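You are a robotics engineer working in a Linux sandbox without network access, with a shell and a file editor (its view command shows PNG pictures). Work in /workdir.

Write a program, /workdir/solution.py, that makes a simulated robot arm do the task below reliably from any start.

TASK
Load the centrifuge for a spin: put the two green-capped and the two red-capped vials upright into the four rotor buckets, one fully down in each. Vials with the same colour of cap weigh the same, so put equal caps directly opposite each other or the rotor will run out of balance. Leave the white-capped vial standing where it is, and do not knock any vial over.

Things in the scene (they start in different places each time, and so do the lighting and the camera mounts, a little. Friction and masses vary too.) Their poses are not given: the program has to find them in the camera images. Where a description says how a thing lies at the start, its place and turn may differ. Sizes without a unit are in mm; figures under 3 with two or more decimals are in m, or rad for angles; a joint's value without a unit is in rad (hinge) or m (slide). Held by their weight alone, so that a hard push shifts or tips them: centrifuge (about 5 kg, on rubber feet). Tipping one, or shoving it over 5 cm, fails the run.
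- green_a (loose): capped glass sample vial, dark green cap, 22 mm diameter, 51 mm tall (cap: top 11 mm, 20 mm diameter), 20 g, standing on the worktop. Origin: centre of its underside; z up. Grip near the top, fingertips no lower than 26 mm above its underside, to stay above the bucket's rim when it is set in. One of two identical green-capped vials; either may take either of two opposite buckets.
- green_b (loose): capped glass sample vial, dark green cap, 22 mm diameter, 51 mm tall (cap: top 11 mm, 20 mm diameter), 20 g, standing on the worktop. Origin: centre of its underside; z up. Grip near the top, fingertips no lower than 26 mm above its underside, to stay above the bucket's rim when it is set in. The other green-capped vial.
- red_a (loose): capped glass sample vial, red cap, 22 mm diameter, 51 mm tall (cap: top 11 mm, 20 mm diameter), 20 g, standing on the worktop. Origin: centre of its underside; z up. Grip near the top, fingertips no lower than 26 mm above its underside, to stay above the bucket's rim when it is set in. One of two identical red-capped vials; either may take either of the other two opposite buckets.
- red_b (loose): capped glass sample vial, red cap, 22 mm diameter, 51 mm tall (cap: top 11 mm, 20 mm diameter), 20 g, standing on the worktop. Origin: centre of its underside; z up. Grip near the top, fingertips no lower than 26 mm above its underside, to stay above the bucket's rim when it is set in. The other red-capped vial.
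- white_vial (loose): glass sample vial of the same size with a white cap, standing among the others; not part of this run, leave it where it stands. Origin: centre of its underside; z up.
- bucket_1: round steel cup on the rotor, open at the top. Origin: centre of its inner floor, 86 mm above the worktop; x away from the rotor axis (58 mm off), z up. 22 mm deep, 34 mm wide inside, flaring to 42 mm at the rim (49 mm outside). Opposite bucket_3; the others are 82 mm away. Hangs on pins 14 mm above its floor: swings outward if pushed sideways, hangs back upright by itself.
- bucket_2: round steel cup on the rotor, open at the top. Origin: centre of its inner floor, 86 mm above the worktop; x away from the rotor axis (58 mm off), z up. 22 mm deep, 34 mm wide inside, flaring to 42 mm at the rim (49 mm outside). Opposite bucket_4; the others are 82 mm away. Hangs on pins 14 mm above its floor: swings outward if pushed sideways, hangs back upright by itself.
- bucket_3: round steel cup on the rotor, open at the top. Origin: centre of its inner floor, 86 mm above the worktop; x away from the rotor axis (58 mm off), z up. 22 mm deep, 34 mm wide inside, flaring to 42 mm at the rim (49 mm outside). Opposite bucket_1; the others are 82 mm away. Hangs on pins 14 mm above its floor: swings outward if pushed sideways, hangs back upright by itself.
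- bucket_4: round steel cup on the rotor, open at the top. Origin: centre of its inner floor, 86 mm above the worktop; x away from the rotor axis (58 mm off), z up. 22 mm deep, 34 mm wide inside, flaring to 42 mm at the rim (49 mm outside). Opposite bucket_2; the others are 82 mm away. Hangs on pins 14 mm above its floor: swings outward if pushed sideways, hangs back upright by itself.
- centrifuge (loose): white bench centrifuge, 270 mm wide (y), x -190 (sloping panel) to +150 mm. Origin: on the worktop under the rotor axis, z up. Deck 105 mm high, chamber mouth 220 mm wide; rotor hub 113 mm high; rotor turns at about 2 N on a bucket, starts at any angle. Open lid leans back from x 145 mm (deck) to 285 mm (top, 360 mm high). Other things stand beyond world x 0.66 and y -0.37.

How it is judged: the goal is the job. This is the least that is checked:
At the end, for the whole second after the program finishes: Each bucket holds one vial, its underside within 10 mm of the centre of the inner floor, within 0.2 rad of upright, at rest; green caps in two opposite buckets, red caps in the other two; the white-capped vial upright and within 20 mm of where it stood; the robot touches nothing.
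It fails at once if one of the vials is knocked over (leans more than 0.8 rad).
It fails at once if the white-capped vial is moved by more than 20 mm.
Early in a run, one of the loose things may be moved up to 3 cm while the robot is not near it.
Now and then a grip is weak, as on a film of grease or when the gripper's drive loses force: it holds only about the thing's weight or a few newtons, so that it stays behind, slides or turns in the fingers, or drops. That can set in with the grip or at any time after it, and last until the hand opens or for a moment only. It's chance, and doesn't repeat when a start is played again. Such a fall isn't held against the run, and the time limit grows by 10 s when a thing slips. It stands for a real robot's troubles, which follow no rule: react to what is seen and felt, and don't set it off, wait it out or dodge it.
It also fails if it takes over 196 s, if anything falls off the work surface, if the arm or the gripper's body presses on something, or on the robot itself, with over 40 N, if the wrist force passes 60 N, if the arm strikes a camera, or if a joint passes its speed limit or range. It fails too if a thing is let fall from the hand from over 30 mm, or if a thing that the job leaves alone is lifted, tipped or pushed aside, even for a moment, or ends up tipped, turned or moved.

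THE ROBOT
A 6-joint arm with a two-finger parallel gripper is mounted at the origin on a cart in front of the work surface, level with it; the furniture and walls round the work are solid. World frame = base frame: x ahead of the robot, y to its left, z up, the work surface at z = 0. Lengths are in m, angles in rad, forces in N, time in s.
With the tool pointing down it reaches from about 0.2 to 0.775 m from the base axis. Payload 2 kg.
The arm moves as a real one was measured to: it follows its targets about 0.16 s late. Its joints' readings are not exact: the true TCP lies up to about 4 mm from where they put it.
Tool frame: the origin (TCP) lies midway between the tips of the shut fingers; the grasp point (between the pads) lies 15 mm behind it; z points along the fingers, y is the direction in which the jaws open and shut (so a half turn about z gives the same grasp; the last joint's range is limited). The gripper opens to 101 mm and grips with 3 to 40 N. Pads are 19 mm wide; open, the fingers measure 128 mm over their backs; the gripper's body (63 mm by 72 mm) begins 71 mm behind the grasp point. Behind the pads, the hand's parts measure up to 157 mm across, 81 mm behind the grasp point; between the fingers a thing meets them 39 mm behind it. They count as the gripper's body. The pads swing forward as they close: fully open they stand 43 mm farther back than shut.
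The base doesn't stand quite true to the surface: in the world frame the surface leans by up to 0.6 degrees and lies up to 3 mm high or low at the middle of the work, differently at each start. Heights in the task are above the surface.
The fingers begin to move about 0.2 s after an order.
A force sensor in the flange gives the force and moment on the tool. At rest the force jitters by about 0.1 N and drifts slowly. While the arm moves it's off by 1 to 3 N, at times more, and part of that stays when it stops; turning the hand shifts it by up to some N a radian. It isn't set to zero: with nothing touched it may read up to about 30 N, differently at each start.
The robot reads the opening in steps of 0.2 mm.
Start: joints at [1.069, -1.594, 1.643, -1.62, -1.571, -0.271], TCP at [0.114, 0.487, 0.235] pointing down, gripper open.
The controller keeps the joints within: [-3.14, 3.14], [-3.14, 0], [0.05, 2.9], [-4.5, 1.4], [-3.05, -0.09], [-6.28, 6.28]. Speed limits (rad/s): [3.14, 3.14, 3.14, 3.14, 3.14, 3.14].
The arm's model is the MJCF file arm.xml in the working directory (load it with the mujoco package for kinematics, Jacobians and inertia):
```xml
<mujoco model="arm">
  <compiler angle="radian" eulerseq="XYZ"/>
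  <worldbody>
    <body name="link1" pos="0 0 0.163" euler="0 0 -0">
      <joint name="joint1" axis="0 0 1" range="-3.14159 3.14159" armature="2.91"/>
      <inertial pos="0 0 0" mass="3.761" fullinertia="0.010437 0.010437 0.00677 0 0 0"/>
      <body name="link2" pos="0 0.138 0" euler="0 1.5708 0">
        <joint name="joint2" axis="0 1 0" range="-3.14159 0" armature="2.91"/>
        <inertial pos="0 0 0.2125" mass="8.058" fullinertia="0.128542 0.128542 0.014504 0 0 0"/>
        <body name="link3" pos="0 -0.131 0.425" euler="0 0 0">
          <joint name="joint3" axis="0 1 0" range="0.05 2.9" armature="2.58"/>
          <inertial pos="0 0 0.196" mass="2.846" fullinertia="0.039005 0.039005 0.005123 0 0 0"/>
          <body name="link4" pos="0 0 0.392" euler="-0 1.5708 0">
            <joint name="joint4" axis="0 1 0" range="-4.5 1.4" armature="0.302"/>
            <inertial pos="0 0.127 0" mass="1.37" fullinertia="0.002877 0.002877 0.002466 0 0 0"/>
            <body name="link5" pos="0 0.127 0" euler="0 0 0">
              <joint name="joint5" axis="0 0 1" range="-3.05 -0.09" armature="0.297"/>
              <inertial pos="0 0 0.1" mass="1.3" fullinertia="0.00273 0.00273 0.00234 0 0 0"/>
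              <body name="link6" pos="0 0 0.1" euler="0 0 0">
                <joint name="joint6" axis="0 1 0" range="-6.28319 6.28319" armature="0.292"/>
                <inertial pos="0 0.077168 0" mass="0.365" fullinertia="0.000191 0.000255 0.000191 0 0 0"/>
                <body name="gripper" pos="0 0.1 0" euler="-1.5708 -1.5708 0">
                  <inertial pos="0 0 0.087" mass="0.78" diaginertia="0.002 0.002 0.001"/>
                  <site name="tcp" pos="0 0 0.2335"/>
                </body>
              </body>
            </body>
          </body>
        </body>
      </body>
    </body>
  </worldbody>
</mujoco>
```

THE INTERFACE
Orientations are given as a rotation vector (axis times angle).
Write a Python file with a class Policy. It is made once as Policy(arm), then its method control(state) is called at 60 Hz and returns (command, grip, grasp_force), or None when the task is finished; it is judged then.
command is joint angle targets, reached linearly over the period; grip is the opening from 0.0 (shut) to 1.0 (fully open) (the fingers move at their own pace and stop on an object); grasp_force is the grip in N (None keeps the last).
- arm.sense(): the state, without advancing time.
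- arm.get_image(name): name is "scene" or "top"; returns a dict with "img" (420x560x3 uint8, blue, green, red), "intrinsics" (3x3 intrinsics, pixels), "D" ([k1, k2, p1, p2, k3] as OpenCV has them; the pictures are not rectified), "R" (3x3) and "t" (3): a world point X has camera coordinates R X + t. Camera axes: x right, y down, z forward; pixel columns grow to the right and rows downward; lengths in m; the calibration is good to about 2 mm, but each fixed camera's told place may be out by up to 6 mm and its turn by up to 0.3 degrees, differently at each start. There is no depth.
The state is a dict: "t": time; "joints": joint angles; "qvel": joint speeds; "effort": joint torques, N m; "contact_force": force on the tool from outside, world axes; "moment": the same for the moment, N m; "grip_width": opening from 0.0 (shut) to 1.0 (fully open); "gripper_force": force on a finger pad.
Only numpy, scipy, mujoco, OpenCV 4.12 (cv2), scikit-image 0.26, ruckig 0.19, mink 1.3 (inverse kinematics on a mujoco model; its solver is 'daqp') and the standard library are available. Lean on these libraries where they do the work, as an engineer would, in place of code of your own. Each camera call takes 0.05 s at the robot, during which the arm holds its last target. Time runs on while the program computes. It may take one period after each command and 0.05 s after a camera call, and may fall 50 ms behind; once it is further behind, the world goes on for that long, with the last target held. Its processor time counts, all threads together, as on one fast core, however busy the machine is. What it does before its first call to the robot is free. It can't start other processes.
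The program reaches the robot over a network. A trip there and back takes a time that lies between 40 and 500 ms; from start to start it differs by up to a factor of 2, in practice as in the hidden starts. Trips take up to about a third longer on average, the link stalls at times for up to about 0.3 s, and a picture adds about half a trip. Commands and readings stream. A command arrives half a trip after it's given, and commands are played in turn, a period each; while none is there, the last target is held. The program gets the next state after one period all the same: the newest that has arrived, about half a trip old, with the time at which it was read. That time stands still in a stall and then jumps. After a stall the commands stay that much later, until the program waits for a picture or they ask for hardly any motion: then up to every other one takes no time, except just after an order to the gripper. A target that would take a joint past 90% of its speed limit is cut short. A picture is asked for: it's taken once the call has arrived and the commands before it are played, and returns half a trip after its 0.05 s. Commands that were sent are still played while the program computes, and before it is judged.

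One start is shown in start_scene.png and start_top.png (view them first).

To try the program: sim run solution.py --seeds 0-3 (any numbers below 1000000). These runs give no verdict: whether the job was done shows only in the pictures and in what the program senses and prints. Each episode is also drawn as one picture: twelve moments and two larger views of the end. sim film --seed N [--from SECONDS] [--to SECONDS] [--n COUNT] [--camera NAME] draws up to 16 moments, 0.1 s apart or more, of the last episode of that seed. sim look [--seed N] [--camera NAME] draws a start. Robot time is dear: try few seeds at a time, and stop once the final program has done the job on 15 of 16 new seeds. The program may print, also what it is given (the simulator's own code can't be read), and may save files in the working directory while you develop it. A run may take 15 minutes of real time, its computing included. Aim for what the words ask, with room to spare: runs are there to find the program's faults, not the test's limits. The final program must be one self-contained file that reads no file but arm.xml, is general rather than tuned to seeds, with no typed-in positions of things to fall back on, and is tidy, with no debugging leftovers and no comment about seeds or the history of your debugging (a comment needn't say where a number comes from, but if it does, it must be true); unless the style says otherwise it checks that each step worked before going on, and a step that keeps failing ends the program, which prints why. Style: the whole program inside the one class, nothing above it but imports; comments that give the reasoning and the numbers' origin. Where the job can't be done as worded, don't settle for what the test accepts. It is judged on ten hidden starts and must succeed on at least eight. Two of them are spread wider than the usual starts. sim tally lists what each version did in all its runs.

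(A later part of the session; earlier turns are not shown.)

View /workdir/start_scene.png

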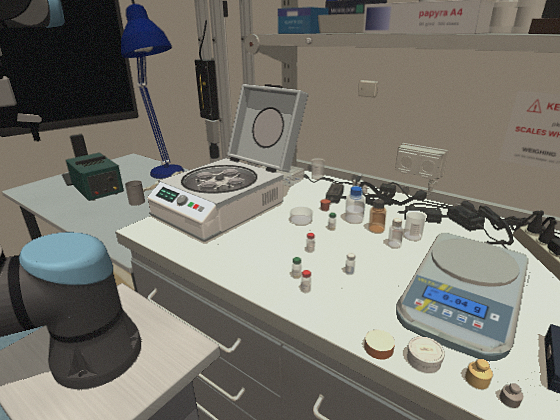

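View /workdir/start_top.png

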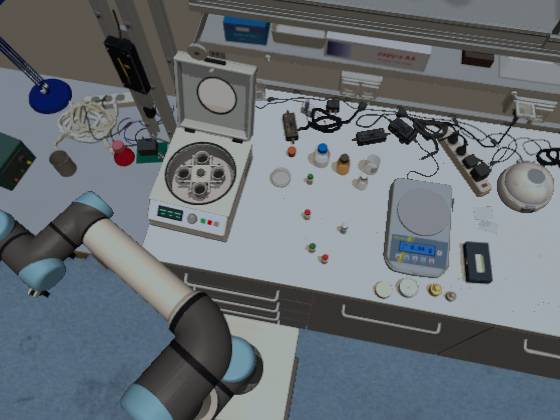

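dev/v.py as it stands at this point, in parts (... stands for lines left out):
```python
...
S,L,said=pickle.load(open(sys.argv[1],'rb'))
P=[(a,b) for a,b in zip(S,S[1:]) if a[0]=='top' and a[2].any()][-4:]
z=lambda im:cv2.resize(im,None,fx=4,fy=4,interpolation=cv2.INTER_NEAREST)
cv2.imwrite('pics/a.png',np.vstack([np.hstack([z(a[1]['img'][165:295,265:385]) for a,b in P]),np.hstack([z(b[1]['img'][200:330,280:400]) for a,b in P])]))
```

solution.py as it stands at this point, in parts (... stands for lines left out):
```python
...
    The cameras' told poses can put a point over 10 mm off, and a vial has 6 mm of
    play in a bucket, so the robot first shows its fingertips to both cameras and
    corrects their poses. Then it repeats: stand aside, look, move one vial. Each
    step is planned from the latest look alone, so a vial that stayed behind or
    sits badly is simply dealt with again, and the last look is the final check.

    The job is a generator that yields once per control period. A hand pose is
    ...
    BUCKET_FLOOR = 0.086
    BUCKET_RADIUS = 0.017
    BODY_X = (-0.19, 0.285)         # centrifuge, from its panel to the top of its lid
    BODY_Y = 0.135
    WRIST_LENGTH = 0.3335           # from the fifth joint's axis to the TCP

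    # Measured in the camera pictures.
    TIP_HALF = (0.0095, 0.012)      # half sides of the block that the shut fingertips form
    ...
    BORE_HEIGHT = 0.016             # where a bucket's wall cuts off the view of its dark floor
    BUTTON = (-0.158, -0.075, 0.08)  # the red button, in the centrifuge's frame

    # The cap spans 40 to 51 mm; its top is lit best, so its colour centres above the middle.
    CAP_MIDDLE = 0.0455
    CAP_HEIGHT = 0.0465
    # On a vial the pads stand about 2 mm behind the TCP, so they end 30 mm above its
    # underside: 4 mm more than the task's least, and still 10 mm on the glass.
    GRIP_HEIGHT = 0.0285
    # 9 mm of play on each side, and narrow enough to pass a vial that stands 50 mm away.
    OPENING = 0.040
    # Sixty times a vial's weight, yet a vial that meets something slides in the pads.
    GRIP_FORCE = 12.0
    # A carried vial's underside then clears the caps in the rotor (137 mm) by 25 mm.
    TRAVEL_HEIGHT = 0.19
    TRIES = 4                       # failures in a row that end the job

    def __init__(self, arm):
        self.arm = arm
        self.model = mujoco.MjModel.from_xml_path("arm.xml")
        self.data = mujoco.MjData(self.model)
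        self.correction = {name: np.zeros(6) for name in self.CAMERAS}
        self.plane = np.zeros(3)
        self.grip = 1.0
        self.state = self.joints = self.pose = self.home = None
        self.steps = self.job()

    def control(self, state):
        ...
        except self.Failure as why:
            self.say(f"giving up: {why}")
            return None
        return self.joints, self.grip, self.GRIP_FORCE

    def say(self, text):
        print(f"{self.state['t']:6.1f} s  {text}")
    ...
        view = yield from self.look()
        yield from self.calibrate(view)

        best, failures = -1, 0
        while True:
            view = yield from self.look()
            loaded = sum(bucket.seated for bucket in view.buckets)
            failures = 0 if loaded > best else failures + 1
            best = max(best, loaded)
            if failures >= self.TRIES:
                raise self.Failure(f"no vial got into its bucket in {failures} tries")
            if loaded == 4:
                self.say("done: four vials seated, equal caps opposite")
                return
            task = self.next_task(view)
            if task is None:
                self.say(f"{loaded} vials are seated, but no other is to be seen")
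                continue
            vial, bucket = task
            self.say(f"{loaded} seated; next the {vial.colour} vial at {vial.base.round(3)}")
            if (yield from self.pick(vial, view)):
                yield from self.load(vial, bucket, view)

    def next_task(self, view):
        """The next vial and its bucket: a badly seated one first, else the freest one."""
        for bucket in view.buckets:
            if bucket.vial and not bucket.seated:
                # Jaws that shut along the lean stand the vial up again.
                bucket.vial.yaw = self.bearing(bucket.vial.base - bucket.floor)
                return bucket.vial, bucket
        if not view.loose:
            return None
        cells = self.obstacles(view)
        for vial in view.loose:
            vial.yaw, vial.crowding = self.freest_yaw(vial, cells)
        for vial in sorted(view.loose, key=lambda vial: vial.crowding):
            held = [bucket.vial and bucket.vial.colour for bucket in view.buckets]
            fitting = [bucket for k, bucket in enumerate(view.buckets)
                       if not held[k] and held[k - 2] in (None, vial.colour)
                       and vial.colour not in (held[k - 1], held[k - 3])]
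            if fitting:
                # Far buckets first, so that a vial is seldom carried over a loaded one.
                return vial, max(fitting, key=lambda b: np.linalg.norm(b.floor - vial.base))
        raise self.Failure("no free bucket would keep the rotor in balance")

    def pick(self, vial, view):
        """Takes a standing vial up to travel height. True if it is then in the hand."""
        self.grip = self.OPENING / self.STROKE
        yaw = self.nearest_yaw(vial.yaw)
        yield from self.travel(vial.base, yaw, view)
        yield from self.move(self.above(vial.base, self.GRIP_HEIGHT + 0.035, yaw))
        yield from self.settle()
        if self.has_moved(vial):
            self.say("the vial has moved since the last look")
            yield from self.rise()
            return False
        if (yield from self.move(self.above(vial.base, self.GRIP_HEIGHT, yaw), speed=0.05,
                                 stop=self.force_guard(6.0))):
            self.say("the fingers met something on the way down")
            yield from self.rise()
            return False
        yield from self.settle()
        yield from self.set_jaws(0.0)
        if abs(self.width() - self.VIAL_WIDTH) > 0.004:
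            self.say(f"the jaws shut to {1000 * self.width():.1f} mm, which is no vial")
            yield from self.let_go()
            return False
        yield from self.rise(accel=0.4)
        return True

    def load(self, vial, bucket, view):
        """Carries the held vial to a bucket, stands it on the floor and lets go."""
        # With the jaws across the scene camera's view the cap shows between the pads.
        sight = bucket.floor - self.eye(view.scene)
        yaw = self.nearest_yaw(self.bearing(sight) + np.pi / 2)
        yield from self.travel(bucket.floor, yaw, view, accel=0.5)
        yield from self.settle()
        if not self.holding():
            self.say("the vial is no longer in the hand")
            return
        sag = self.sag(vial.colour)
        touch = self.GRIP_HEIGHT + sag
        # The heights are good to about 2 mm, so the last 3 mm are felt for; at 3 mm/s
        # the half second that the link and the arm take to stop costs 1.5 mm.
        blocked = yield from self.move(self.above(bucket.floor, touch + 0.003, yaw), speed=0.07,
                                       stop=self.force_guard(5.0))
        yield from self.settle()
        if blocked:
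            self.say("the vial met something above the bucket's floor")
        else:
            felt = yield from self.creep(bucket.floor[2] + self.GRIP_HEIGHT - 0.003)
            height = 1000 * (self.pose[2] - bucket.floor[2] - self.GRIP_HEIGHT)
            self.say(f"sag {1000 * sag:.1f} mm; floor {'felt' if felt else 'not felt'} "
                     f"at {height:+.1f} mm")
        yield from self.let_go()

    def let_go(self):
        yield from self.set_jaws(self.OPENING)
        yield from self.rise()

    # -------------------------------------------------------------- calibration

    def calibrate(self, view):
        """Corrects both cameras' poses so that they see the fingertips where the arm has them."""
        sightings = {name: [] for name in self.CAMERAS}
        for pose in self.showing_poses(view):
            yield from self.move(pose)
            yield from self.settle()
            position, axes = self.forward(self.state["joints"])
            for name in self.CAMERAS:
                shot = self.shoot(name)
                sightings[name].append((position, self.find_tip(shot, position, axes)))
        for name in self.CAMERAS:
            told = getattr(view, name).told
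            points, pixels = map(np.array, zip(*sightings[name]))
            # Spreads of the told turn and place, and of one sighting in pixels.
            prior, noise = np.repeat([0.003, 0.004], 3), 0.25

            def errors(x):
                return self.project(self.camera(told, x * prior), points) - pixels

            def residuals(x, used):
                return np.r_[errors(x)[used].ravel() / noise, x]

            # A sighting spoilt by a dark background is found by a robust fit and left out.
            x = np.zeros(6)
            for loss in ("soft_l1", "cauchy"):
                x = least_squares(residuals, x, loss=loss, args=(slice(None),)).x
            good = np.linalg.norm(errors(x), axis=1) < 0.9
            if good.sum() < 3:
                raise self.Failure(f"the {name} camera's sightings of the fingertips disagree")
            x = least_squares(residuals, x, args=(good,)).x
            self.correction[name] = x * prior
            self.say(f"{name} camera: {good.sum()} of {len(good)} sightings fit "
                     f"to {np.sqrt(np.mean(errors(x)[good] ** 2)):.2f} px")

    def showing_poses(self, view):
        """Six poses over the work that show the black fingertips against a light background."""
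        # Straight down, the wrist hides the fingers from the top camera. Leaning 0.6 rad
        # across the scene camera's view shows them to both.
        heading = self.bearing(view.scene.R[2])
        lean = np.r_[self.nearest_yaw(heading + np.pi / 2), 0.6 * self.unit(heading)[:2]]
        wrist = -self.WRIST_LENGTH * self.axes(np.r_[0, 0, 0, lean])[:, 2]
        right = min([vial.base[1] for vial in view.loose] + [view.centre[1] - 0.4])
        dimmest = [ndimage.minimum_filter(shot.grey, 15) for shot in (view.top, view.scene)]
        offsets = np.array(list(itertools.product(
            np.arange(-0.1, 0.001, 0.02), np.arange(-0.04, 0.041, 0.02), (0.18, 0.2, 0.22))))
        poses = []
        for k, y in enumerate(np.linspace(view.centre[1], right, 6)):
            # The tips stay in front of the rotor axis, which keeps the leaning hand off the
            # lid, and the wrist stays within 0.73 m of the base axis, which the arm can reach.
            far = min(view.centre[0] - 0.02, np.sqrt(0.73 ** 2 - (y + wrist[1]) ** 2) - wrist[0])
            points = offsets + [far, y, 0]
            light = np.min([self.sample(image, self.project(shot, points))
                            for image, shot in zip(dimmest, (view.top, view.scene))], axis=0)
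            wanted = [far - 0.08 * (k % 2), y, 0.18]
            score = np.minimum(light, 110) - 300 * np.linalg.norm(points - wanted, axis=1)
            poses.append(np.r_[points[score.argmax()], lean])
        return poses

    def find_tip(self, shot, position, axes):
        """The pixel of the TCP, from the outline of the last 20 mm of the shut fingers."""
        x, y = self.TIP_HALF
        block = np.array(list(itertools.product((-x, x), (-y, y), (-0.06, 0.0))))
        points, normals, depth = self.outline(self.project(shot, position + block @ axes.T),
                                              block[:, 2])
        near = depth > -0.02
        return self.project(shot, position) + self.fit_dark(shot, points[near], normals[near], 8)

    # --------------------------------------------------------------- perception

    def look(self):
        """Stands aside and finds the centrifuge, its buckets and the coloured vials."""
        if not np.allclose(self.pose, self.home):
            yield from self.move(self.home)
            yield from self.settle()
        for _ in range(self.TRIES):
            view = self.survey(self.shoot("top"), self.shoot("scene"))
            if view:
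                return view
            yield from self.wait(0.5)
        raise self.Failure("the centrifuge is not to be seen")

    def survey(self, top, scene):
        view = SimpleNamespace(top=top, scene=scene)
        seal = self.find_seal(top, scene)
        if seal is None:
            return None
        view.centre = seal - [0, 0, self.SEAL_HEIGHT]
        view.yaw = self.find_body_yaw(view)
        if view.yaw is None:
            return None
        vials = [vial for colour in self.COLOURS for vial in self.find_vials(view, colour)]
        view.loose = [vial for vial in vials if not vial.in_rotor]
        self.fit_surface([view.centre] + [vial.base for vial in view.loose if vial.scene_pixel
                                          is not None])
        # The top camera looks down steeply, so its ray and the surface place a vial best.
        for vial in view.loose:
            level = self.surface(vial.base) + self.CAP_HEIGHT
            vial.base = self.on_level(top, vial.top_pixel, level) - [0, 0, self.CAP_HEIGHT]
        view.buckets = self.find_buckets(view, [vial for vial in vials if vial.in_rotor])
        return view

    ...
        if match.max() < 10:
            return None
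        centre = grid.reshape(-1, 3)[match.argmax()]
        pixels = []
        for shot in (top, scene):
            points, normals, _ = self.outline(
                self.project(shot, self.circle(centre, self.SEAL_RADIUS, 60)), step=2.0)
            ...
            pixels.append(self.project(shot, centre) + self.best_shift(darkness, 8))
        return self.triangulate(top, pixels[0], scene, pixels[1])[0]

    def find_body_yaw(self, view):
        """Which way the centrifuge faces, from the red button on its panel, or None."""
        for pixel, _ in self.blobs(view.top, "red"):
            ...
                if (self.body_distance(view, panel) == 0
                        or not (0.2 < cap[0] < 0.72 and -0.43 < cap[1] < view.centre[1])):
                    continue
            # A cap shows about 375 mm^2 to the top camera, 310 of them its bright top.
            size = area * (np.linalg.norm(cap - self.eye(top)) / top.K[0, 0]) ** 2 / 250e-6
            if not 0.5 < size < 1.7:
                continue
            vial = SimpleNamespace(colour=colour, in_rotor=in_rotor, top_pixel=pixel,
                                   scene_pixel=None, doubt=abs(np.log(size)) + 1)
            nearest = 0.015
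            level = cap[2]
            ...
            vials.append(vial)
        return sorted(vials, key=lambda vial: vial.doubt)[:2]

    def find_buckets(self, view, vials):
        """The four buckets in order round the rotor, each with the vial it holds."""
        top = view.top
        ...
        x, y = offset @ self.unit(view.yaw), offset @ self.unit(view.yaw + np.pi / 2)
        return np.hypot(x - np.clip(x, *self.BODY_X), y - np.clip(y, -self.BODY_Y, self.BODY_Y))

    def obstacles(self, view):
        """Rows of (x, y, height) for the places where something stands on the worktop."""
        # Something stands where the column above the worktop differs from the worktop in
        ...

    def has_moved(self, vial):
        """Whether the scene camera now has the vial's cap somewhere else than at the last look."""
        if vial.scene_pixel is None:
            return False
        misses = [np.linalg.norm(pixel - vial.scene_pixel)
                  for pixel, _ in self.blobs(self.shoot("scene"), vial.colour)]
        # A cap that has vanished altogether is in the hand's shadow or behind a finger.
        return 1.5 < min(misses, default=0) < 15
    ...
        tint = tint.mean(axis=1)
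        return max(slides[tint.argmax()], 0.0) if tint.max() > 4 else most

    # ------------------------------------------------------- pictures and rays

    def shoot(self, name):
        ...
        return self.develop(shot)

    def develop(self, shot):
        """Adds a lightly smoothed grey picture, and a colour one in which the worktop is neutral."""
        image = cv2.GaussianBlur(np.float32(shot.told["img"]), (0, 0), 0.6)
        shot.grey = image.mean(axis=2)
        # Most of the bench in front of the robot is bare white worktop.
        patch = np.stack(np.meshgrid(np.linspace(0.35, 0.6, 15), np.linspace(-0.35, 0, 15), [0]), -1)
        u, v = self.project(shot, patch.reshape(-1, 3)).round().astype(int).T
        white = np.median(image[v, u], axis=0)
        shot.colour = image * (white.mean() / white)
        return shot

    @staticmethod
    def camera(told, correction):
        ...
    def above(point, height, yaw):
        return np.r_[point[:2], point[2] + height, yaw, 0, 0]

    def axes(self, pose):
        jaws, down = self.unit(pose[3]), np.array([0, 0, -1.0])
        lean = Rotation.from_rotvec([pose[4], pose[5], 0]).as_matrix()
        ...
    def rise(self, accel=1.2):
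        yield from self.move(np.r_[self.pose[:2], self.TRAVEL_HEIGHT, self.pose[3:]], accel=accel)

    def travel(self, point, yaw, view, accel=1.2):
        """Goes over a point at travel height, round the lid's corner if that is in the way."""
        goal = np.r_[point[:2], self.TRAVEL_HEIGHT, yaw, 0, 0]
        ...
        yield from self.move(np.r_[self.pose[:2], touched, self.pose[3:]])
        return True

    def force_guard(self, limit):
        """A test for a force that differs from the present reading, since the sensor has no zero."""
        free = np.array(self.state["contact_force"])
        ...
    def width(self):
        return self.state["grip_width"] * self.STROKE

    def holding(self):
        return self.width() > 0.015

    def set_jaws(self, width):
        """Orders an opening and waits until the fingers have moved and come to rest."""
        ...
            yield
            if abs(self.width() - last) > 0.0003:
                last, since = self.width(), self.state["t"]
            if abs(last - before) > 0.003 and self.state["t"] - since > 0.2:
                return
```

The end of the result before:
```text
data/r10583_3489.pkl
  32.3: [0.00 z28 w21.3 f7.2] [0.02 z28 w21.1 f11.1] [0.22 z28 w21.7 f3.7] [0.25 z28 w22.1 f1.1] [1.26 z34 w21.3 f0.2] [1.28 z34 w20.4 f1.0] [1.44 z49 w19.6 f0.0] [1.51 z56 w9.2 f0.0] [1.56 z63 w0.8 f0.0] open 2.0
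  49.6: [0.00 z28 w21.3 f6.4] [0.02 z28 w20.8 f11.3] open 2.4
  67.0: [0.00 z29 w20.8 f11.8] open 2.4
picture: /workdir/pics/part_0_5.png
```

View /workdir/pics/part_0_5.png

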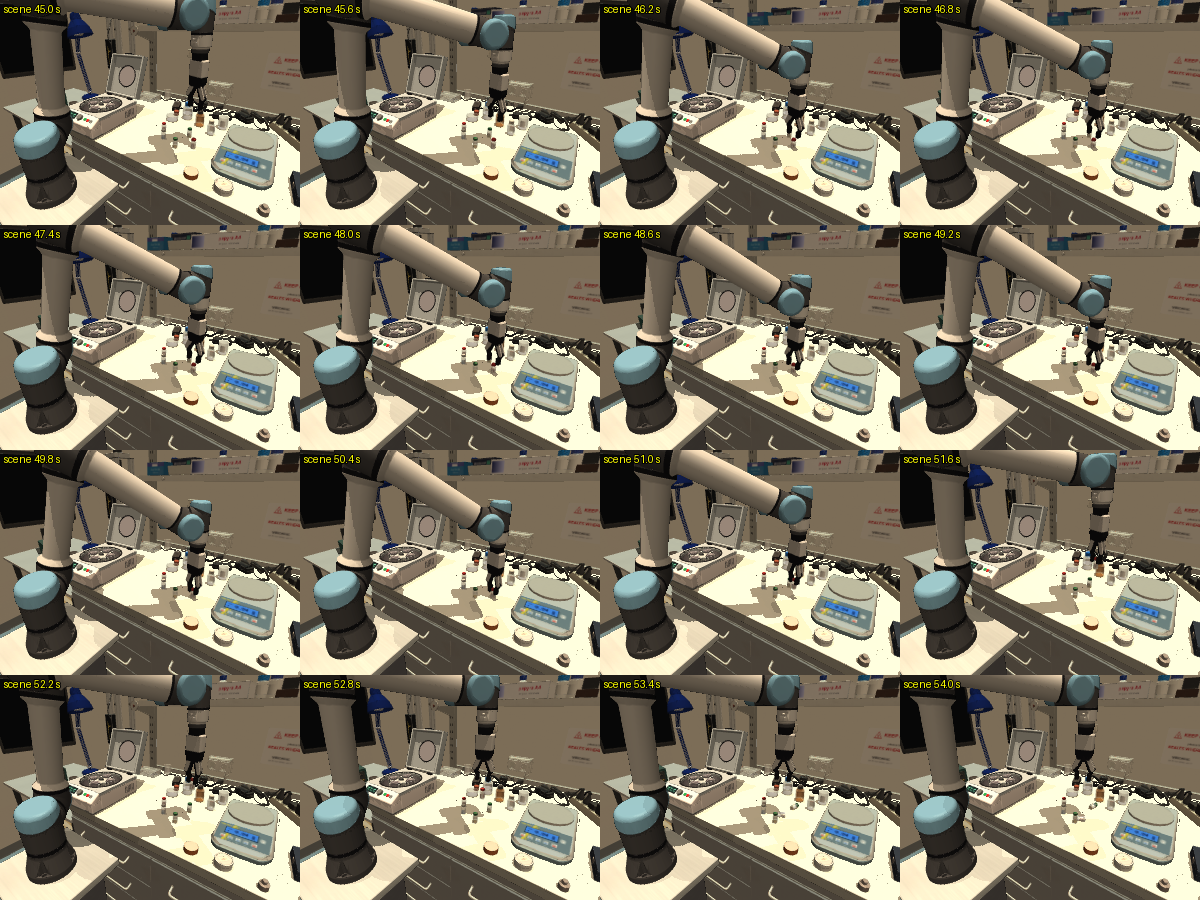

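```bash
cd /workdir; cp solution.py dev/v1.py; python - <<'E'
s=open('solution.py').read()
def rep(a,b):
    global s
    assert s.count(a)==1,a
    s=s.replace(a,b)
def block(a,b,new):
    global s
    assert s.count(a)==1,a
    i=s.index(a); j=s.index(b,i); s=s[:i]+new+s[j:]
rep('''so a vial that stayed behind or
    sits badly is simply dealt with again, and the last look is the final check.''','''so a vial that stayed behind, fell
    or sits badly is simply dealt with again, and the last look is the final check.''')
block("    # The cap spans 40","    def __init__",'''    # The cap spans 40 to 51 mm; its top is lit best, so its colour centres above the middle.
    CAP_MIDDLE = 0.0455
    CAP_HEIGHT = 0.0465
    # On a vial the pads stand about 2 mm behind the TCP, so they end 30 mm above its
    # underside: 4 mm more than the task's least, and still 10 mm on the glass.
    GRIP_HEIGHT = 0.028
    # A fallen vial is taken with the hand leaning 35 degrees towards its cap. Once the vial
    # is upright the hand leans 55 degrees, which still clears the caps in the rotor.
    FALLEN_LEAN = np.radians(35)
    # The TCP then goes 34 mm from the underside and 4 mm past the axis, which keeps the pads'
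    # corners 3 mm off the worktop and, in the bucket, 27 mm above the underside.
    FALLEN_GRIP = (0.034, 0.004)
    # 9 mm of play on each side, and narrow enough to pass a vial that stands 50 mm away.
    OPENING = 0.040
    GRIP_FORCE = 12.0               # sixty times a vial's weight
    FIRM_FORCE = 25.0               # asked for once a grip is felt to weaken
    # A carried vial's underside then clears the caps in the rotor (137 mm) by 25 mm.
    TRAVEL_HEIGHT = 0.19
    UP = np.array([0, 0, 1.0, 0, 0, 0])
    TRIES = 4                       # failures in a row that end the job

''')
rep('''        self.grip = 1.0
        self.state = self.joints = self.pose = self.home = None
''','''        self.grip, self.force, self.gripping = 1.0, self.GRIP_FORCE, False
        self.state = self.joints = self.pose = self.home = None
        self.reference = None       # the first calibrated look, before any vial was touched
''')
rep('''        return self.joints, self.grip, self.GRIP_FORCE
''','''        if self.gripping and not self.firm() and self.force < self.FIRM_FORCE:
            self.say("the grip has weakened; squeezing harder")
            self.force = self.FIRM_FORCE
        return self.joints, self.grip, self.force
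''')
block("        best, failures = -1, 0","    # -------------------------------------------------------------- calibration",'''        best, failures = -1, 0
        while True:
            view = yield from self.look()
            self.reference = self.reference or view
            loaded = sum(bucket.seated for bucket in view.buckets)
            if loaded == 4:
                break
            failures = 0 if loaded > best else failures + 1
            best = max(best, loaded)
            if failures >= self.TRIES:
                raise self.Failure(f"no vial got into its bucket in {failures} tries")
            task = self.next_task(view)
            if task is None:
                self.say(f"{loaded} seated; no other vial is in sight where the hand can take it")
                continue
            vial, bucket = task
            self.say(f"{loaded} seated; next the {'' if vial.upright else 'fallen '}"
                     f"{vial.colour} vial at {vial.base.round(3)}")
            if (yield from self.pick(vial, view)):
                yield from self.load(vial, bucket, view)
        colours = [bucket.vial.colour for bucket in view.buckets]
        if colours[:2] != colours[2:]:
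            raise self.Failure("a dropped vial has put the rotor out of balance")
        self.say("done: four vials seated, equal caps opposite")

    def next_task(self, view):
        """The next vial, with its grasp, and its bucket; None if there is no vial to take."""
        for bucket in view.buckets:
            vial = bucket.vial
            if vial and not bucket.seated:
                # Jaws that shut along the lean stand a badly seated vial up again.
                yaw = self.nearest_yaw(self.bearing(vial.base - bucket.floor))
                vial.grasp = self.above(vial.base, self.GRIP_HEIGHT, yaw)
                return vial, bucket
        if not view.loose:
            return None
        cells = self.obstacles(view)
        for vial in view.loose:
            plan = self.upright_grasp if vial.upright else self.fallen_grasp
            vial.grasp, vial.crowding = plan(vial, cells, view)
        held = [bucket.vial and bucket.vial.colour for bucket in view.buckets]
        # The freest vial goes first, and fallen ones last: each makes room for the rest.
        for vial in sorted(view.loose, key=lambda vial: (not vial.upright, vial.crowding)):
            fitting = [bucket for k, bucket in enumerate(view.buckets)
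                       if not held[k] and held[k - 2] in (None, vial.colour)
                       and vial.colour not in (held[k - 1], held[k - 3])]
            if fitting and vial.grasp is not None:
                # Far buckets first, so that a vial is seldom carried over a loaded one.
                return vial, max(fitting, key=lambda b: np.linalg.norm(b.floor - vial.base))
        return None

    def pick(self, vial, view):
        """Takes a vial up to travel height. True if it is then in the hand."""
        self.grip = self.OPENING / self.STROKE
        yield from self.travel(vial.grasp, view)
        yield from self.move(vial.grasp + 0.04 * self.UP)
        yield from self.settle()
        if self.has_moved(vial, view):
            self.say("the vial has moved since the last look")
        elif (yield from self.move(vial.grasp, speed=0.055, stop=self.force_guard(6.0))):
            self.say("the fingers met something on the way down")
        else:
            yield from self.settle()
            self.gripping = yield from self.grasp()
        yield from self.rise(accel=0.6)
        return self.gripping

    def grasp(self):
        """Shuts the jaws, afresh if the pads feel a weak grip. False, with open jaws, on failure."""
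        for _ in range(self.TRIES):
            yield from self.set_jaws(0.0)
            fits = abs(self.width() - self.VIAL_WIDTH) < 0.004
            if fits and self.firm():
                return True
            self.say(f"poor grip: {1000 * self.width():.1f} mm, "
                     f"{self.state['gripper_force']:.1f} N")
            yield from self.set_jaws(self.OPENING)
            if not fits:
                break
        return False

    def load(self, vial, bucket, view):
        """Stands the held vial in its bucket, or else back where it stood, and lets go."""
        if not (yield from self.set_down(vial, bucket.floor, self.holding_pose(vial, bucket, view),
                                         view)):
            yield from self.rise(accel=0.6)
            hold = vial.grasp - np.r_[vial.base, 0, 0, 0]
            if not (vial.upright and (yield from self.set_down(vial, vial.base, hold, view))):
                raise self.Failure("there is no safe place to put the held vial")
        self.gripping, self.force = False, self.GRIP_FORCE
        yield from self.set_jaws(self.OPENING)
        yield from self.rise()

    def holding_pose(self, vial, bucket, view):
        """The hand's pose, measured from the vial's underside, that has it upright in a bucket."""
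        if vial.upright:
            # With the jaws across the scene camera's view the cap shows between the pads.
            sight = self.bearing(bucket.floor - self.eye(view.scene))
            return self.above(np.zeros(3), self.GRIP_HEIGHT, self.nearest_yaw(sight + np.pi / 2))
        side, turn = self.righting_turn(vial, view)
        along, past = self.FALLEN_GRIP
        return np.r_[-past * self.unit(side)[:2], along, vial.grasp[3] + turn,
                     self.lean(side, np.pi / 2 - self.FALLEN_LEAN)]

    def set_down(self, vial, floor, hold, view):
        """Lowers the held vial onto a floor. False if it is not safe to open the hand there."""
        seat = np.r_[floor, 0, 0, 0] + hold
        yield from self.travel(seat, view, accel=0.7, stop=self.lost)
        yield from self.settle()
        if self.lost():
            self.say("the vial is no longer in the hand")
            return True
        shot = self.shoot("scene")
        seal = view.centre + [0, 0, self.SEAL_HEIGHT]
        if floor is not vial.base and np.linalg.norm(self.seal_shift(shot, seal)) > 2:
            self.say("the centrifuge has moved since the last look")
            return False
        sag = self.sag(shot, vial.colour, hold)
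        # The heights are good to about 2 mm, so the last 3 mm are felt for.
        felt = yield from self.move(seat + (sag + 0.003) * self.UP, speed=0.07,
                                    stop=self.force_guard(5.0))
        height = self.tcp()[2] - seat[2]
        if not felt:
            yield from self.settle()
            felt = yield from self.creep(seat[2] - 0.002)
            height = self.tcp()[2] - seat[2]
        # The commands have run on since the touch; go back to where it was felt.
        yield from self.move(seat + height * self.UP)
        self.say(f"vial seen {1000 * sag:.1f} mm low in the hand; support "
                 f"{'felt' if felt else 'not felt'} at {1000 * height:+.1f} mm")
        # A weak grip gives way before anything is felt, which leaves the vial on the floor too.
        # Support 10 mm early is the bucket's flare or rim, unless the vial has slid to its cap.
        on_cap = self.width() < self.VIAL_WIDTH - 0.0025
        return height < (0.02 if on_cap else sag + 0.01)

    # ----------------------------------------------------------- grasp planning

    def obstacles(self, view):
        """Rows of (x, y, height) for the places near the vials where something stands."""
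        # Something stands where the column above the worktop differs from the worktop in
        # both pictures. Shadows lie flat, so they fill no column.
        levels = np.arange(0.005, 0.11, 0.01)
        grid = np.stack(np.meshgrid(np.arange(0.2, 0.8, 0.004), np.arange(-0.5, 0.3, 0.004),
                                    [0.0]), axis=-1).reshape(-1, 3)
        grid = grid[np.min([np.hypot(*(grid - v.base)[:, :2].T) for v in view.loose], 0) < 0.16]
        grid[:, 2] = self.surface(grid.T)
        columns = grid[:, None] + levels[:, None] * [0, 0, 1]
        filled = np.all([self.sample(self.foreground(shot), self.project(shot, columns)) > 0.5
                         for shot in (view.top, view.scene)], axis=0)
        # Glass leaves gaps, so a column only ends at its second empty level.
        height = (filled * (np.cumsum(~filled, axis=1) < 2) * levels).max(axis=1)
        height[self.body_distance(view, grid) == 0] = levels[-1]
        return np.c_[grid[:, :2], height][height > 0.02]

    def upright_grasp(self, vial, cells, _view):
        """The grasp that keeps the open hand farthest from other things, and how crowded it is."""
        offset = cells[:, :2] - vial.base[:2]
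        others = np.hypot(*offset.T) > 0.02
        offset, height = offset[others], cells[others, 2]
        # From 30 mm above the pads' ends the knuckles stand out 16 mm beyond the pads' backs.
        reach = self.OPENING / 2 + np.where(height > 0.055, 0.030, 0.014)
        yaws = np.radians(np.arange(0, 180, 5))
        along = np.abs(self.unit(yaws)[:, :2] @ offset.T) - reach
        across = np.abs(self.unit(yaws + np.pi / 2)[:, :2] @ offset.T) - 0.012
        gap = np.hypot(np.maximum(along, 0), np.maximum(across, 0))
        cost = np.exp(-gap / 0.008).sum(axis=1)
        yaw = self.nearest_yaw(yaws[cost.argmin()])
        return self.above(vial.base, self.GRIP_HEIGHT, yaw), cost.min()

    def fallen_grasp(self, vial, cells, view):
        """The leaning grasp of a fallen vial (None if there is no room) and how crowded it is."""
        along, past = self.FALLEN_GRIP
        heading = self.bearing(vial.axis)
        # The last joint's range is shared between the grasp and the turn that follows it.
        half = self.righting_turn(vial, view)[1] / 2
        yaw = self.nearest_yaw(heading + np.pi / 2 + half) - half
        grasp = np.r_[vial.base + along * vial.axis - [0, 0, past], yaw,
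                      self.lean(heading, self.FALLEN_LEAN)]
        offset, height = cells[:, :2] - grasp[:2], cells[:, 2]
        ahead, aside = offset @ vial.axis[:2], np.abs(offset @ self.unit(yaw)[:2])
        reach = self.OPENING / 2 + np.where(height > 0.035, 0.030, 0.014)
        itself = (aside < 0.02) & (ahead < 0.025) & (height < 0.04)
        hit = ((aside < reach) & (ahead > -0.01) & ~itself
               & (ahead < 0.01 + height * np.tan(self.FALLEN_LEAN)))
        wrist = self.wrist(grasp)
        # A few cells are noise; a vial fills over twenty.
        room = (hit.sum() < 8 and 0.24 < np.hypot(*wrist[:2]) < 0.78
                and not self.near_lid(view, np.linspace(grasp[:3], wrist, 10)))
        return grasp if room else None, hit.sum()

    def righting_turn(self, vial, view):
        """The side to which the hand leans with a righted vial, and the turn that takes it there."""
        # To the centrifuge's right, over the low things on the bench, clear of lid and base.
        side = view.yaw / 2 - np.radians(95)
        return side, self.wrap(side - self.bearing(-vial.axis), 2 * np.pi)

''')
rep("0.6 * self.unit(heading)[:2]]","self.lean(heading - np.pi / 2, 0.6)]")
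rep("wrist = -self.WRIST_LENGTH * self.axes(np.r_[0, 0, 0, lean])[:, 2]","wrist = self.wrist(np.r_[0, 0, 0, lean])")
block("        self.fit_surface([view.centre]","        view.buckets =",'''        standing = [vial for vial in view.loose if vial.scene_pixel is not None]
        self.fit_surface([view.centre] + [vial.base for vial in standing])
        for vial in view.loose:
            self.place_on_worktop(vial, view)
''')
block("        pixels = []\n","    def find_body_yaw",'''        pixels = [self.project(shot, centre) + self.seal_shift(shot, centre)
                  for shot in (top, scene)]
        return self.triangulate(top, pixels[0], scene, pixels[1])[0]

    def seal_shift(self, shot, centre):
        """How many pixels from where it is expected the seal's thin dark line appears."""
        points, normals, _ = self.outline(
            self.project(shot, self.circle(centre, self.SEAL_RADIUS, 60)), step=2.0)

        def darkness(shift):
            inner, line, outer = (self.sample(shot.grey, points + shift + side * normals)
                                  for side in (-2, 0, 2))
            return (np.minimum(inner, outer) - line).mean(axis=-1)

        return self.best_shift(darkness, 8)

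''')
rep('''            # A cap shows about 375 mm^2 to the top camera, 310 of them its bright top.
''','''            # The bright core of an upright cap measures about 200 mm^2, a fallen one less.
''')
rep("/ 250e-6\n            if not 0.5 < size < 1.7:","/ 200e-6\n            if not 0.4 < size < 2:")
rep('''scene_pixel=None, doubt=abs(np.log(size)) + 1)''','''scene_pixel=None, upright=True, doubt=abs(np.log(size)) + 1)''')
rep('''    def find_buckets(self''','''    def place_on_worktop(self, vial, view):
        """Sets a loose vial's underside and, if it has fallen over, the direction of its cap."""
        # The top camera looks down steeply, so its ray and the surface place a cap best.
        def cap(height):
            return self.on_level(view.top, vial.top_pixel, self.surface(vial.base) + height)

        standing, lying = cap(self.CAP_HEIGHT), cap(self.VIAL_WIDTH / 2)
        vial.base = standing - [0, 0, self.CAP_HEIGHT]
        if vial.scene_pixel is not None or not self.reference or any(
                np.linalg.norm(old.top_pixel - vial.top_pixel) < 1.5
                for old in self.reference.loose):
            return
        # The cap is in a new place, and not seen at a standing vial's height. The glass
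        # is where the pictures have changed, so try it upright and lying every way.
        axes = np.r_[self.unit(np.radians(np.arange(0, 360, 5))), [[0, 0, 1]]]
        caps = np.r_[np.tile(lying, (len(axes) - 1, 1)), [standing]]
        glass = (caps[:, None, None] - axes[:, None, None] * np.arange(0.01, 0.044, 0.003)[:, None, None]
                 + 0.007 * np.r_[np.eye(3), -np.eye(3)])
        score = 0
        for name, weight in zip(self.CAMERAS, (0.65, 0.35)):
            shot, old = getattr(view, name), getattr(self.reference, name)
            news = self.foreground(shot) * self.unlike(shot.smooth, old.smooth)
            score = score + weight * self.sample(news, self.project(shot, glass)).mean(axis=(1, 2))
        best = ndimage.gaussian_filter1d(score[:-1], 2, mode="wrap").argmax()
        if score[best] > score[-1]:
            vial.upright, vial.axis = False, axes[best]
            vial.base = lying - self.CAP_MIDDLE * vial.axis

    def find_buckets(self''')
i=s.rindex("    def obstacles(self, view):"); j=s.index("    # ------------------------------------------------------- pictures")
s=s[:i]+'''    def near_lid(self, view, points):
        """Whether a hand, about 60 mm in radius, at any of the points would reach the lid."""
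        offset = points - view.centre
        x, y = offset @ self.unit(view.yaw), offset @ self.unit(view.yaw + np.pi / 2)
        return np.any((x > self.LID_X - 0.06) & (np.abs(y) < self.BODY_Y + 0.06))

    def has_moved(self, vial, view):
        """Whether the scene camera now has a cap near the vial's where the last look had none."""
        old = [pixel for pixel, _ in self.blobs(view.scene, vial.colour)]
        if not vial.upright or vial.scene_pixel is None:
            return False
        # 15 px is over 30 mm; 2 px allows for the hand's shadow on the cap.
        new = [pixel for pixel, _ in self.blobs(self.shoot("scene"), vial.colour)
               if np.linalg.norm(pixel - vial.scene_pixel) < 15]
        stayed = any(np.linalg.norm(pixel - vial.scene_pixel) < 2 for pixel in new)
        return not stayed and any(np.linalg.norm(pixel - old, axis=1).min() > 2 for pixel in new)

    def sag(self, shot, colour, hold):
        """How far the held vial has slid down the pads; the most it can if its cap is hidden."""
        most = 0.02
        slides = np.arange(-0.005, most, 0.0005)
        track = self.tcp() - hold[:3] + np.outer(self.CAP_MIDDLE - slides, [0, 0, 1])
        # The shaded cap is too dim to be a blob, so its colour is summed over a patch of
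        # about its size at each height where it may be.
        patch = np.array(list(itertools.product((-0.004, 0, 0.004), (-0.004, 0, 0.004),
                                                (-0.005, -0.002, 0.002, 0.005))))
        tint = self.sample(self.tint(shot, colour), self.project(shot, track[:, None] + patch))
        tint = tint.mean(axis=1)
        return max(slides[tint.argmax()], 0.0) if tint.max() > 4 else most

'''+s[j:]
rep('''        old = [pixel for pixel, _ in self.blobs(view.scene, vial.colour)]
        if not vial.upright or vial.scene_pixel is None:
            return False
''','''        if vial.scene_pixel is None:
            return False
        old = [pixel for pixel, _ in self.blobs(view.scene, vial.colour)]
''')
rep("    BODY_Y = 0.135\n","    BODY_Y = 0.135\n    LID_X = 0.145\n")
rep('''"""Adds a lightly smoothed grey picture, and a colour one in which the worktop is neutral."""
        image = cv2.GaussianBlur(np.float32(shot.told["img"]), (0, 0), 0.6)
        shot.grey = image.mean(axis=2)''','''"""Adds the picture lightly smoothed: as it is, in grey, and with the worktop neutral."""
        shot.smooth = cv2.GaussianBlur(np.float32(shot.told["img"]), (0, 0), 0.6)
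        shot.grey = shot.smooth.mean(axis=2)''')
rep('''np.median(image[v, u], axis=0)
        shot.colour = image * (white.mean() / white)
        return shot
''','''np.median(shot.smooth[v, u], axis=0)
        shot.colour = shot.smooth * (white.mean() / white)
        return shot

    @staticmethod
    def unlike(image, other):
        """A mask of where two pictures differ by over 7 %, with its small gaps filled."""
        mask = (np.abs(image - other) > 0.07 * other).any(axis=2)
        return cv2.morphologyEx(np.float32(mask), cv2.MORPH_CLOSE, np.ones((3, 3)))

    def foreground(self, shot):
        """A mask of the small things: a median twice a bottle's size leaves only the worktop."""
        return self.unlike(shot.smooth, np.float32(cv2.medianBlur(shot.told["img"], 51)))
''')
rep('''    def axes(self, pose):''','''    def lean(self, side, angle):
        """The tilt that leans the hand, from its fingertips, towards a bearing."""
        return angle * self.unit(side + np.pi / 2)[:2]

    def wrist(self, pose):
        return pose[:3] - self.WRIST_LENGTH * self.axes(pose)[:, 2]

    def tcp(self):
        return self.forward(self.state["joints"])[0]

    def axes(self, pose):''')
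block("    def travel(self","    def force_guard",'''    def travel(self, pose, view, accel=1.2, stop=None):
        """Goes over a pose at travel height, round the lid's corner if that is in the way."""
        goal = np.r_[pose[:2], self.TRAVEL_HEIGHT, pose[3:]]
        righting = self.gripping and pose[4:].any()
        if righting or self.near_lid(view, np.linspace(self.pose[:3], goal[:3], 30)):
            # Beside the rotor there is also room to turn a fallen vial upright.
            beside = view.centre - (self.BODY_Y + 0.085) * self.unit(view.yaw + np.pi / 2)
            if (yield from self.move(np.r_[beside[:2], goal[2:]], accel=accel, stop=stop)):
                return
        yield from self.move(goal, accel=accel, stop=stop)

    def creep(self, lowest):
        """Lowers the hand until it feels support or gets to lowest. True if it felt it."""
        # At 3 mm/s the half second that the link and the arm take to stop costs 1.5 mm.
        readings = []
        for _ in range(6):
            readings.append(self.state["contact_force"][2])
            yield
        while self.state["contact_force"][2] - np.mean(readings) < 1.5:
            if self.pose[2] > lowest:
                self.pose = self.pose - 0.003 / self.RATE * self.UP
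                self.joints = self.inverse(self.pose, self.joints)
            else:
                yield from self.settle()
                return False
            yield
        return True

''')
rep('''    def holding(self):
        return self.width() > 0.015
''','''    def lost(self):
        return self.width() < 0.015

    def firm(self):
        return self.state["gripper_force"] > self.GRIP_FORCE / 2
''')
rep('self.state["t"] - since > 0.2:','self.state["t"] - since > 0.3:')
open('solution.py','w').write(s)
E
cat > dev/off2.py <<'E'
import sys,pickle,glob,time,cv2,numpy as np
sys.path.insert(0,'.')
from solution import Policy
np.set_printoptions(precision=3,suppress=True,linewidth=160)
tiles=[]
for f in sys.argv[1:]:
  S,L,said=pickle.load(open(f,'rb')); p=Policy(None); p.pose=np.array([0,0,0,-.23,0,0]); print(f)
  v=p.survey(*[p.develop(p.camera(s[1],[x for x in S if x[0]==s[0]][-1][2])) for s in S[:2]]); v0=v
  k=0
  for a,b in zip(S,S[1:]):
    if a[0]=='top' and a[2].any():
        v=p.survey(*[p.develop(p.camera(s[1],s[2])) for s in(a,b)]); p.reference=p.reference or v; p.next_task(v)
        if k==0: print(' moved',np.linalg.norm(v.centre-v0.centre).round(3),[round(min(np.linalg.norm(x.base-y.base) for y in v0.loose),3).item() for x in v.loose])
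        print(' ',round(a[3]['t']),[(x.colour[0],x.upright,round(x.doubt,2).item(),round(getattr(x,'crowding',-1),1).item(),x.grasp is not None) for x in v.loose],[(((b.vial.base-b.floor)*1e3).round(1).tolist()) for b in v.buckets if b.vial] if not v.loose else '')
        if k==0 or not all(x.upright for x in v.loose):
            g=np.stack(np.meshgrid(np.arange(.8,.2,-.001),np.arange(.15,-.45,-.001),[.02],indexing='ij'),-1)[:,:,0]
            im=cv2.remap(v.top.told['img'],p.project(v.top,g).astype(np.float32),None,1); px=lambda X:(int((.15-X[1])*1000),int((.8-X[0])*1000))
            for c in p.obstacles(v): cv2.circle(im,px(c),1,(255,0,0) if c[2]<.055 else (255,0,255),-1)
            for x in v.loose:
                if not x.upright: cv2.line(im,px(x.base),px(x.base+.051*x.axis),(0,255,255),2)
                if x.grasp is not None: cv2.line(im,px(x.grasp[:3]-.05*p.unit(x.grasp[3])),px(x.grasp[:3]+.05*p.unit(x.grasp[3])),(0,0,0),1)
            tiles.append(im)
        k+=1
while len(tiles)%3: tiles.append(tiles[0]*0)
cv2.imwrite('pics/a.png',np.vstack([np.hstack(tiles[i:i+3]) for i in range(0,len(tiles),3)]))
E
python dev/off2.py $(ls -S data/r*pkl | grep -v _486)
```

View /workdir/pics/a.png

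```text
data/r12238_5864.pkl
 moved 0.016 [0.0, 0.0, 0.0, 0.0]
  19 [('g', True, 0.03, 2.7, True), ('g', True, 0.07, 0.0, True), ('r', True, 0.06, 1.5, True), ('r', True, 0.09, 16.2, True)] 
  43 [('g', True, 0.03, 2.7, True), ('r', True, 0.04, 16.8, True), ('r', True, 0.11, 1.5, True)] 
  66 [('r', True, 0.01, 2.5, True), ('r', True, 0.04, 16.2, True)] 
  89 [('r', True, 0.04, 16.5, True)] 
  110 [] [[-1.3, 0.8, -0.1], [-0.2, 0.5, 2.3], [-1.9, -1.5, 0.0], [-0.4, 3.5, 2.0]]
data/r22901_5502.pkl
 moved 0.0 [0.02, 0.0, 0.0, 0.0]
  23 [('g', True, 0.02, 0.3, True), ('g', True, 0.02, 1.0, True), ('r', True, 0.08, 0.7, True), ('r', True, 0.12, 0.4, True)] 
  45 [('g', True, 0.02, 1.0, True), ('r', True, 0.08, 0.7, True), ('r', True, 0.12, 0.3, True)] 
  68 [('g', True, 0.02, 1.0, True), ('r', True, 0.08, 1.1, True)] 
  90 [('r', True, 0.08, 0.7, True)] 
  112 [] [[0.1, 1.8, 0.2], [-0.1, 1.3, -0.4], [0.0, 2.3, 0.3], [0.0, 2.6, 0.4]]
data/r7517_5237.pkl
 moved 0.0 [0.0, 0.029, 0.0, 0.0]
  19 [('g', True, 0.01, 40.0, True), ('g', True, 0.04, 7.5, True), ('r', True, 0.01, 2.7, True), ('r', True, 0.09, 18.1, True)] 
  40 [('g', True, 0.02, 7.7, True), ('g', True, 0.07, 40.6, True), ('r', True, 0.03, 17.5, True)] 
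  60 [('g', True, 0.07, 37.4, True), ('r', True, 0.09, 17.3, True)] 
  80 [('g', True, 0.07, 36.7, True)] 
  102 [] [[-2.7, -0.4, 0.3], [0.7, 1.5, -0.4], [-1.5, 1.0, -0.2], [1.6, 3.8, -1.4]]
data/r6435_5211.pkl
 moved 0.0 [0.021, 0.0, 0.0, 0.0]
  18 [('g', True, 0.02, 1.1, True), ('g', True, 0.08, 1.8, True), ('r', True, 0.02, 11.2, True), ('r', True, 0.02, 0.3, True)] 
  38 [('g', True, 0.04, 1.1, True), ('g', True, 0.08, 1.8, True), ('r', True, 0.02, 11.6, True)] 
  57 [('g', True, 0.08, 1.8, True), ('r', True, 0.08, 10.2, True)] 
  78 [('r', True, 0.08, 12.9, True)] 
  99 [] [[-1.8, 0.6, -0.4], [-0.9, 2.0, -1.3], [-0.1, 0.6, 0.1], [-1.6, -1.3, -0.4]]
data/r9735_5071.pkl
 moved 0.0 [0.0, 0.018, 0.0, 0.0]
  19 [('g', True, 0.02, 0.2, True), ('g', True, 0.07, 1.3, True), ('r', True, 0.05, 5.5, True), ('r', True, 0.09, 0.0, True)] 
  40 [('g', True, 0.03, 0.0, True), ('g', True, 0.07, 0.9, True), ('r', True, 0.05, 5.4, True)] 
  60 [('g', True, 0.02, 0.0, True), ('r', True, 0.05, 5.5, True)] 
  81 [('r', True, 0.05, 6.4, True)] 
  101 [] [[-0.1, 0.6, 0.8], [1.1, 1.2, -0.7], [-0.4, 1.1, 2.1], [1.4, 2.6, 0.0]]
data/r10583_3489.pkl
 moved 0.0 [0.0, 0.023, 0.0, 0.0]
  23 [('g', True, 0.03, 0.8, True), ('g', True, 0.09, 0.0, True), ('r', True, 0.07, 0.4, True), ('r', True, 0.1, 0.6, True)] 
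  39 [('g', True, 0.03, 0.7, True), ('g', True, 0.09, 0.7, True), ('r', True, 0.05, 0.6, True), ('r', True, 0.07, 0.4, True)] 
  58 [('g', True, 0.07, 11.7, True), ('g', False, 1.2, 108, False), ('r', True, 0.07, 0.4, True)] 
  74 [('g', True, 0.07, 12.0, True), ('g', False, 1.2, 105, False), ('r', False, 1.38, 4, False)]
```

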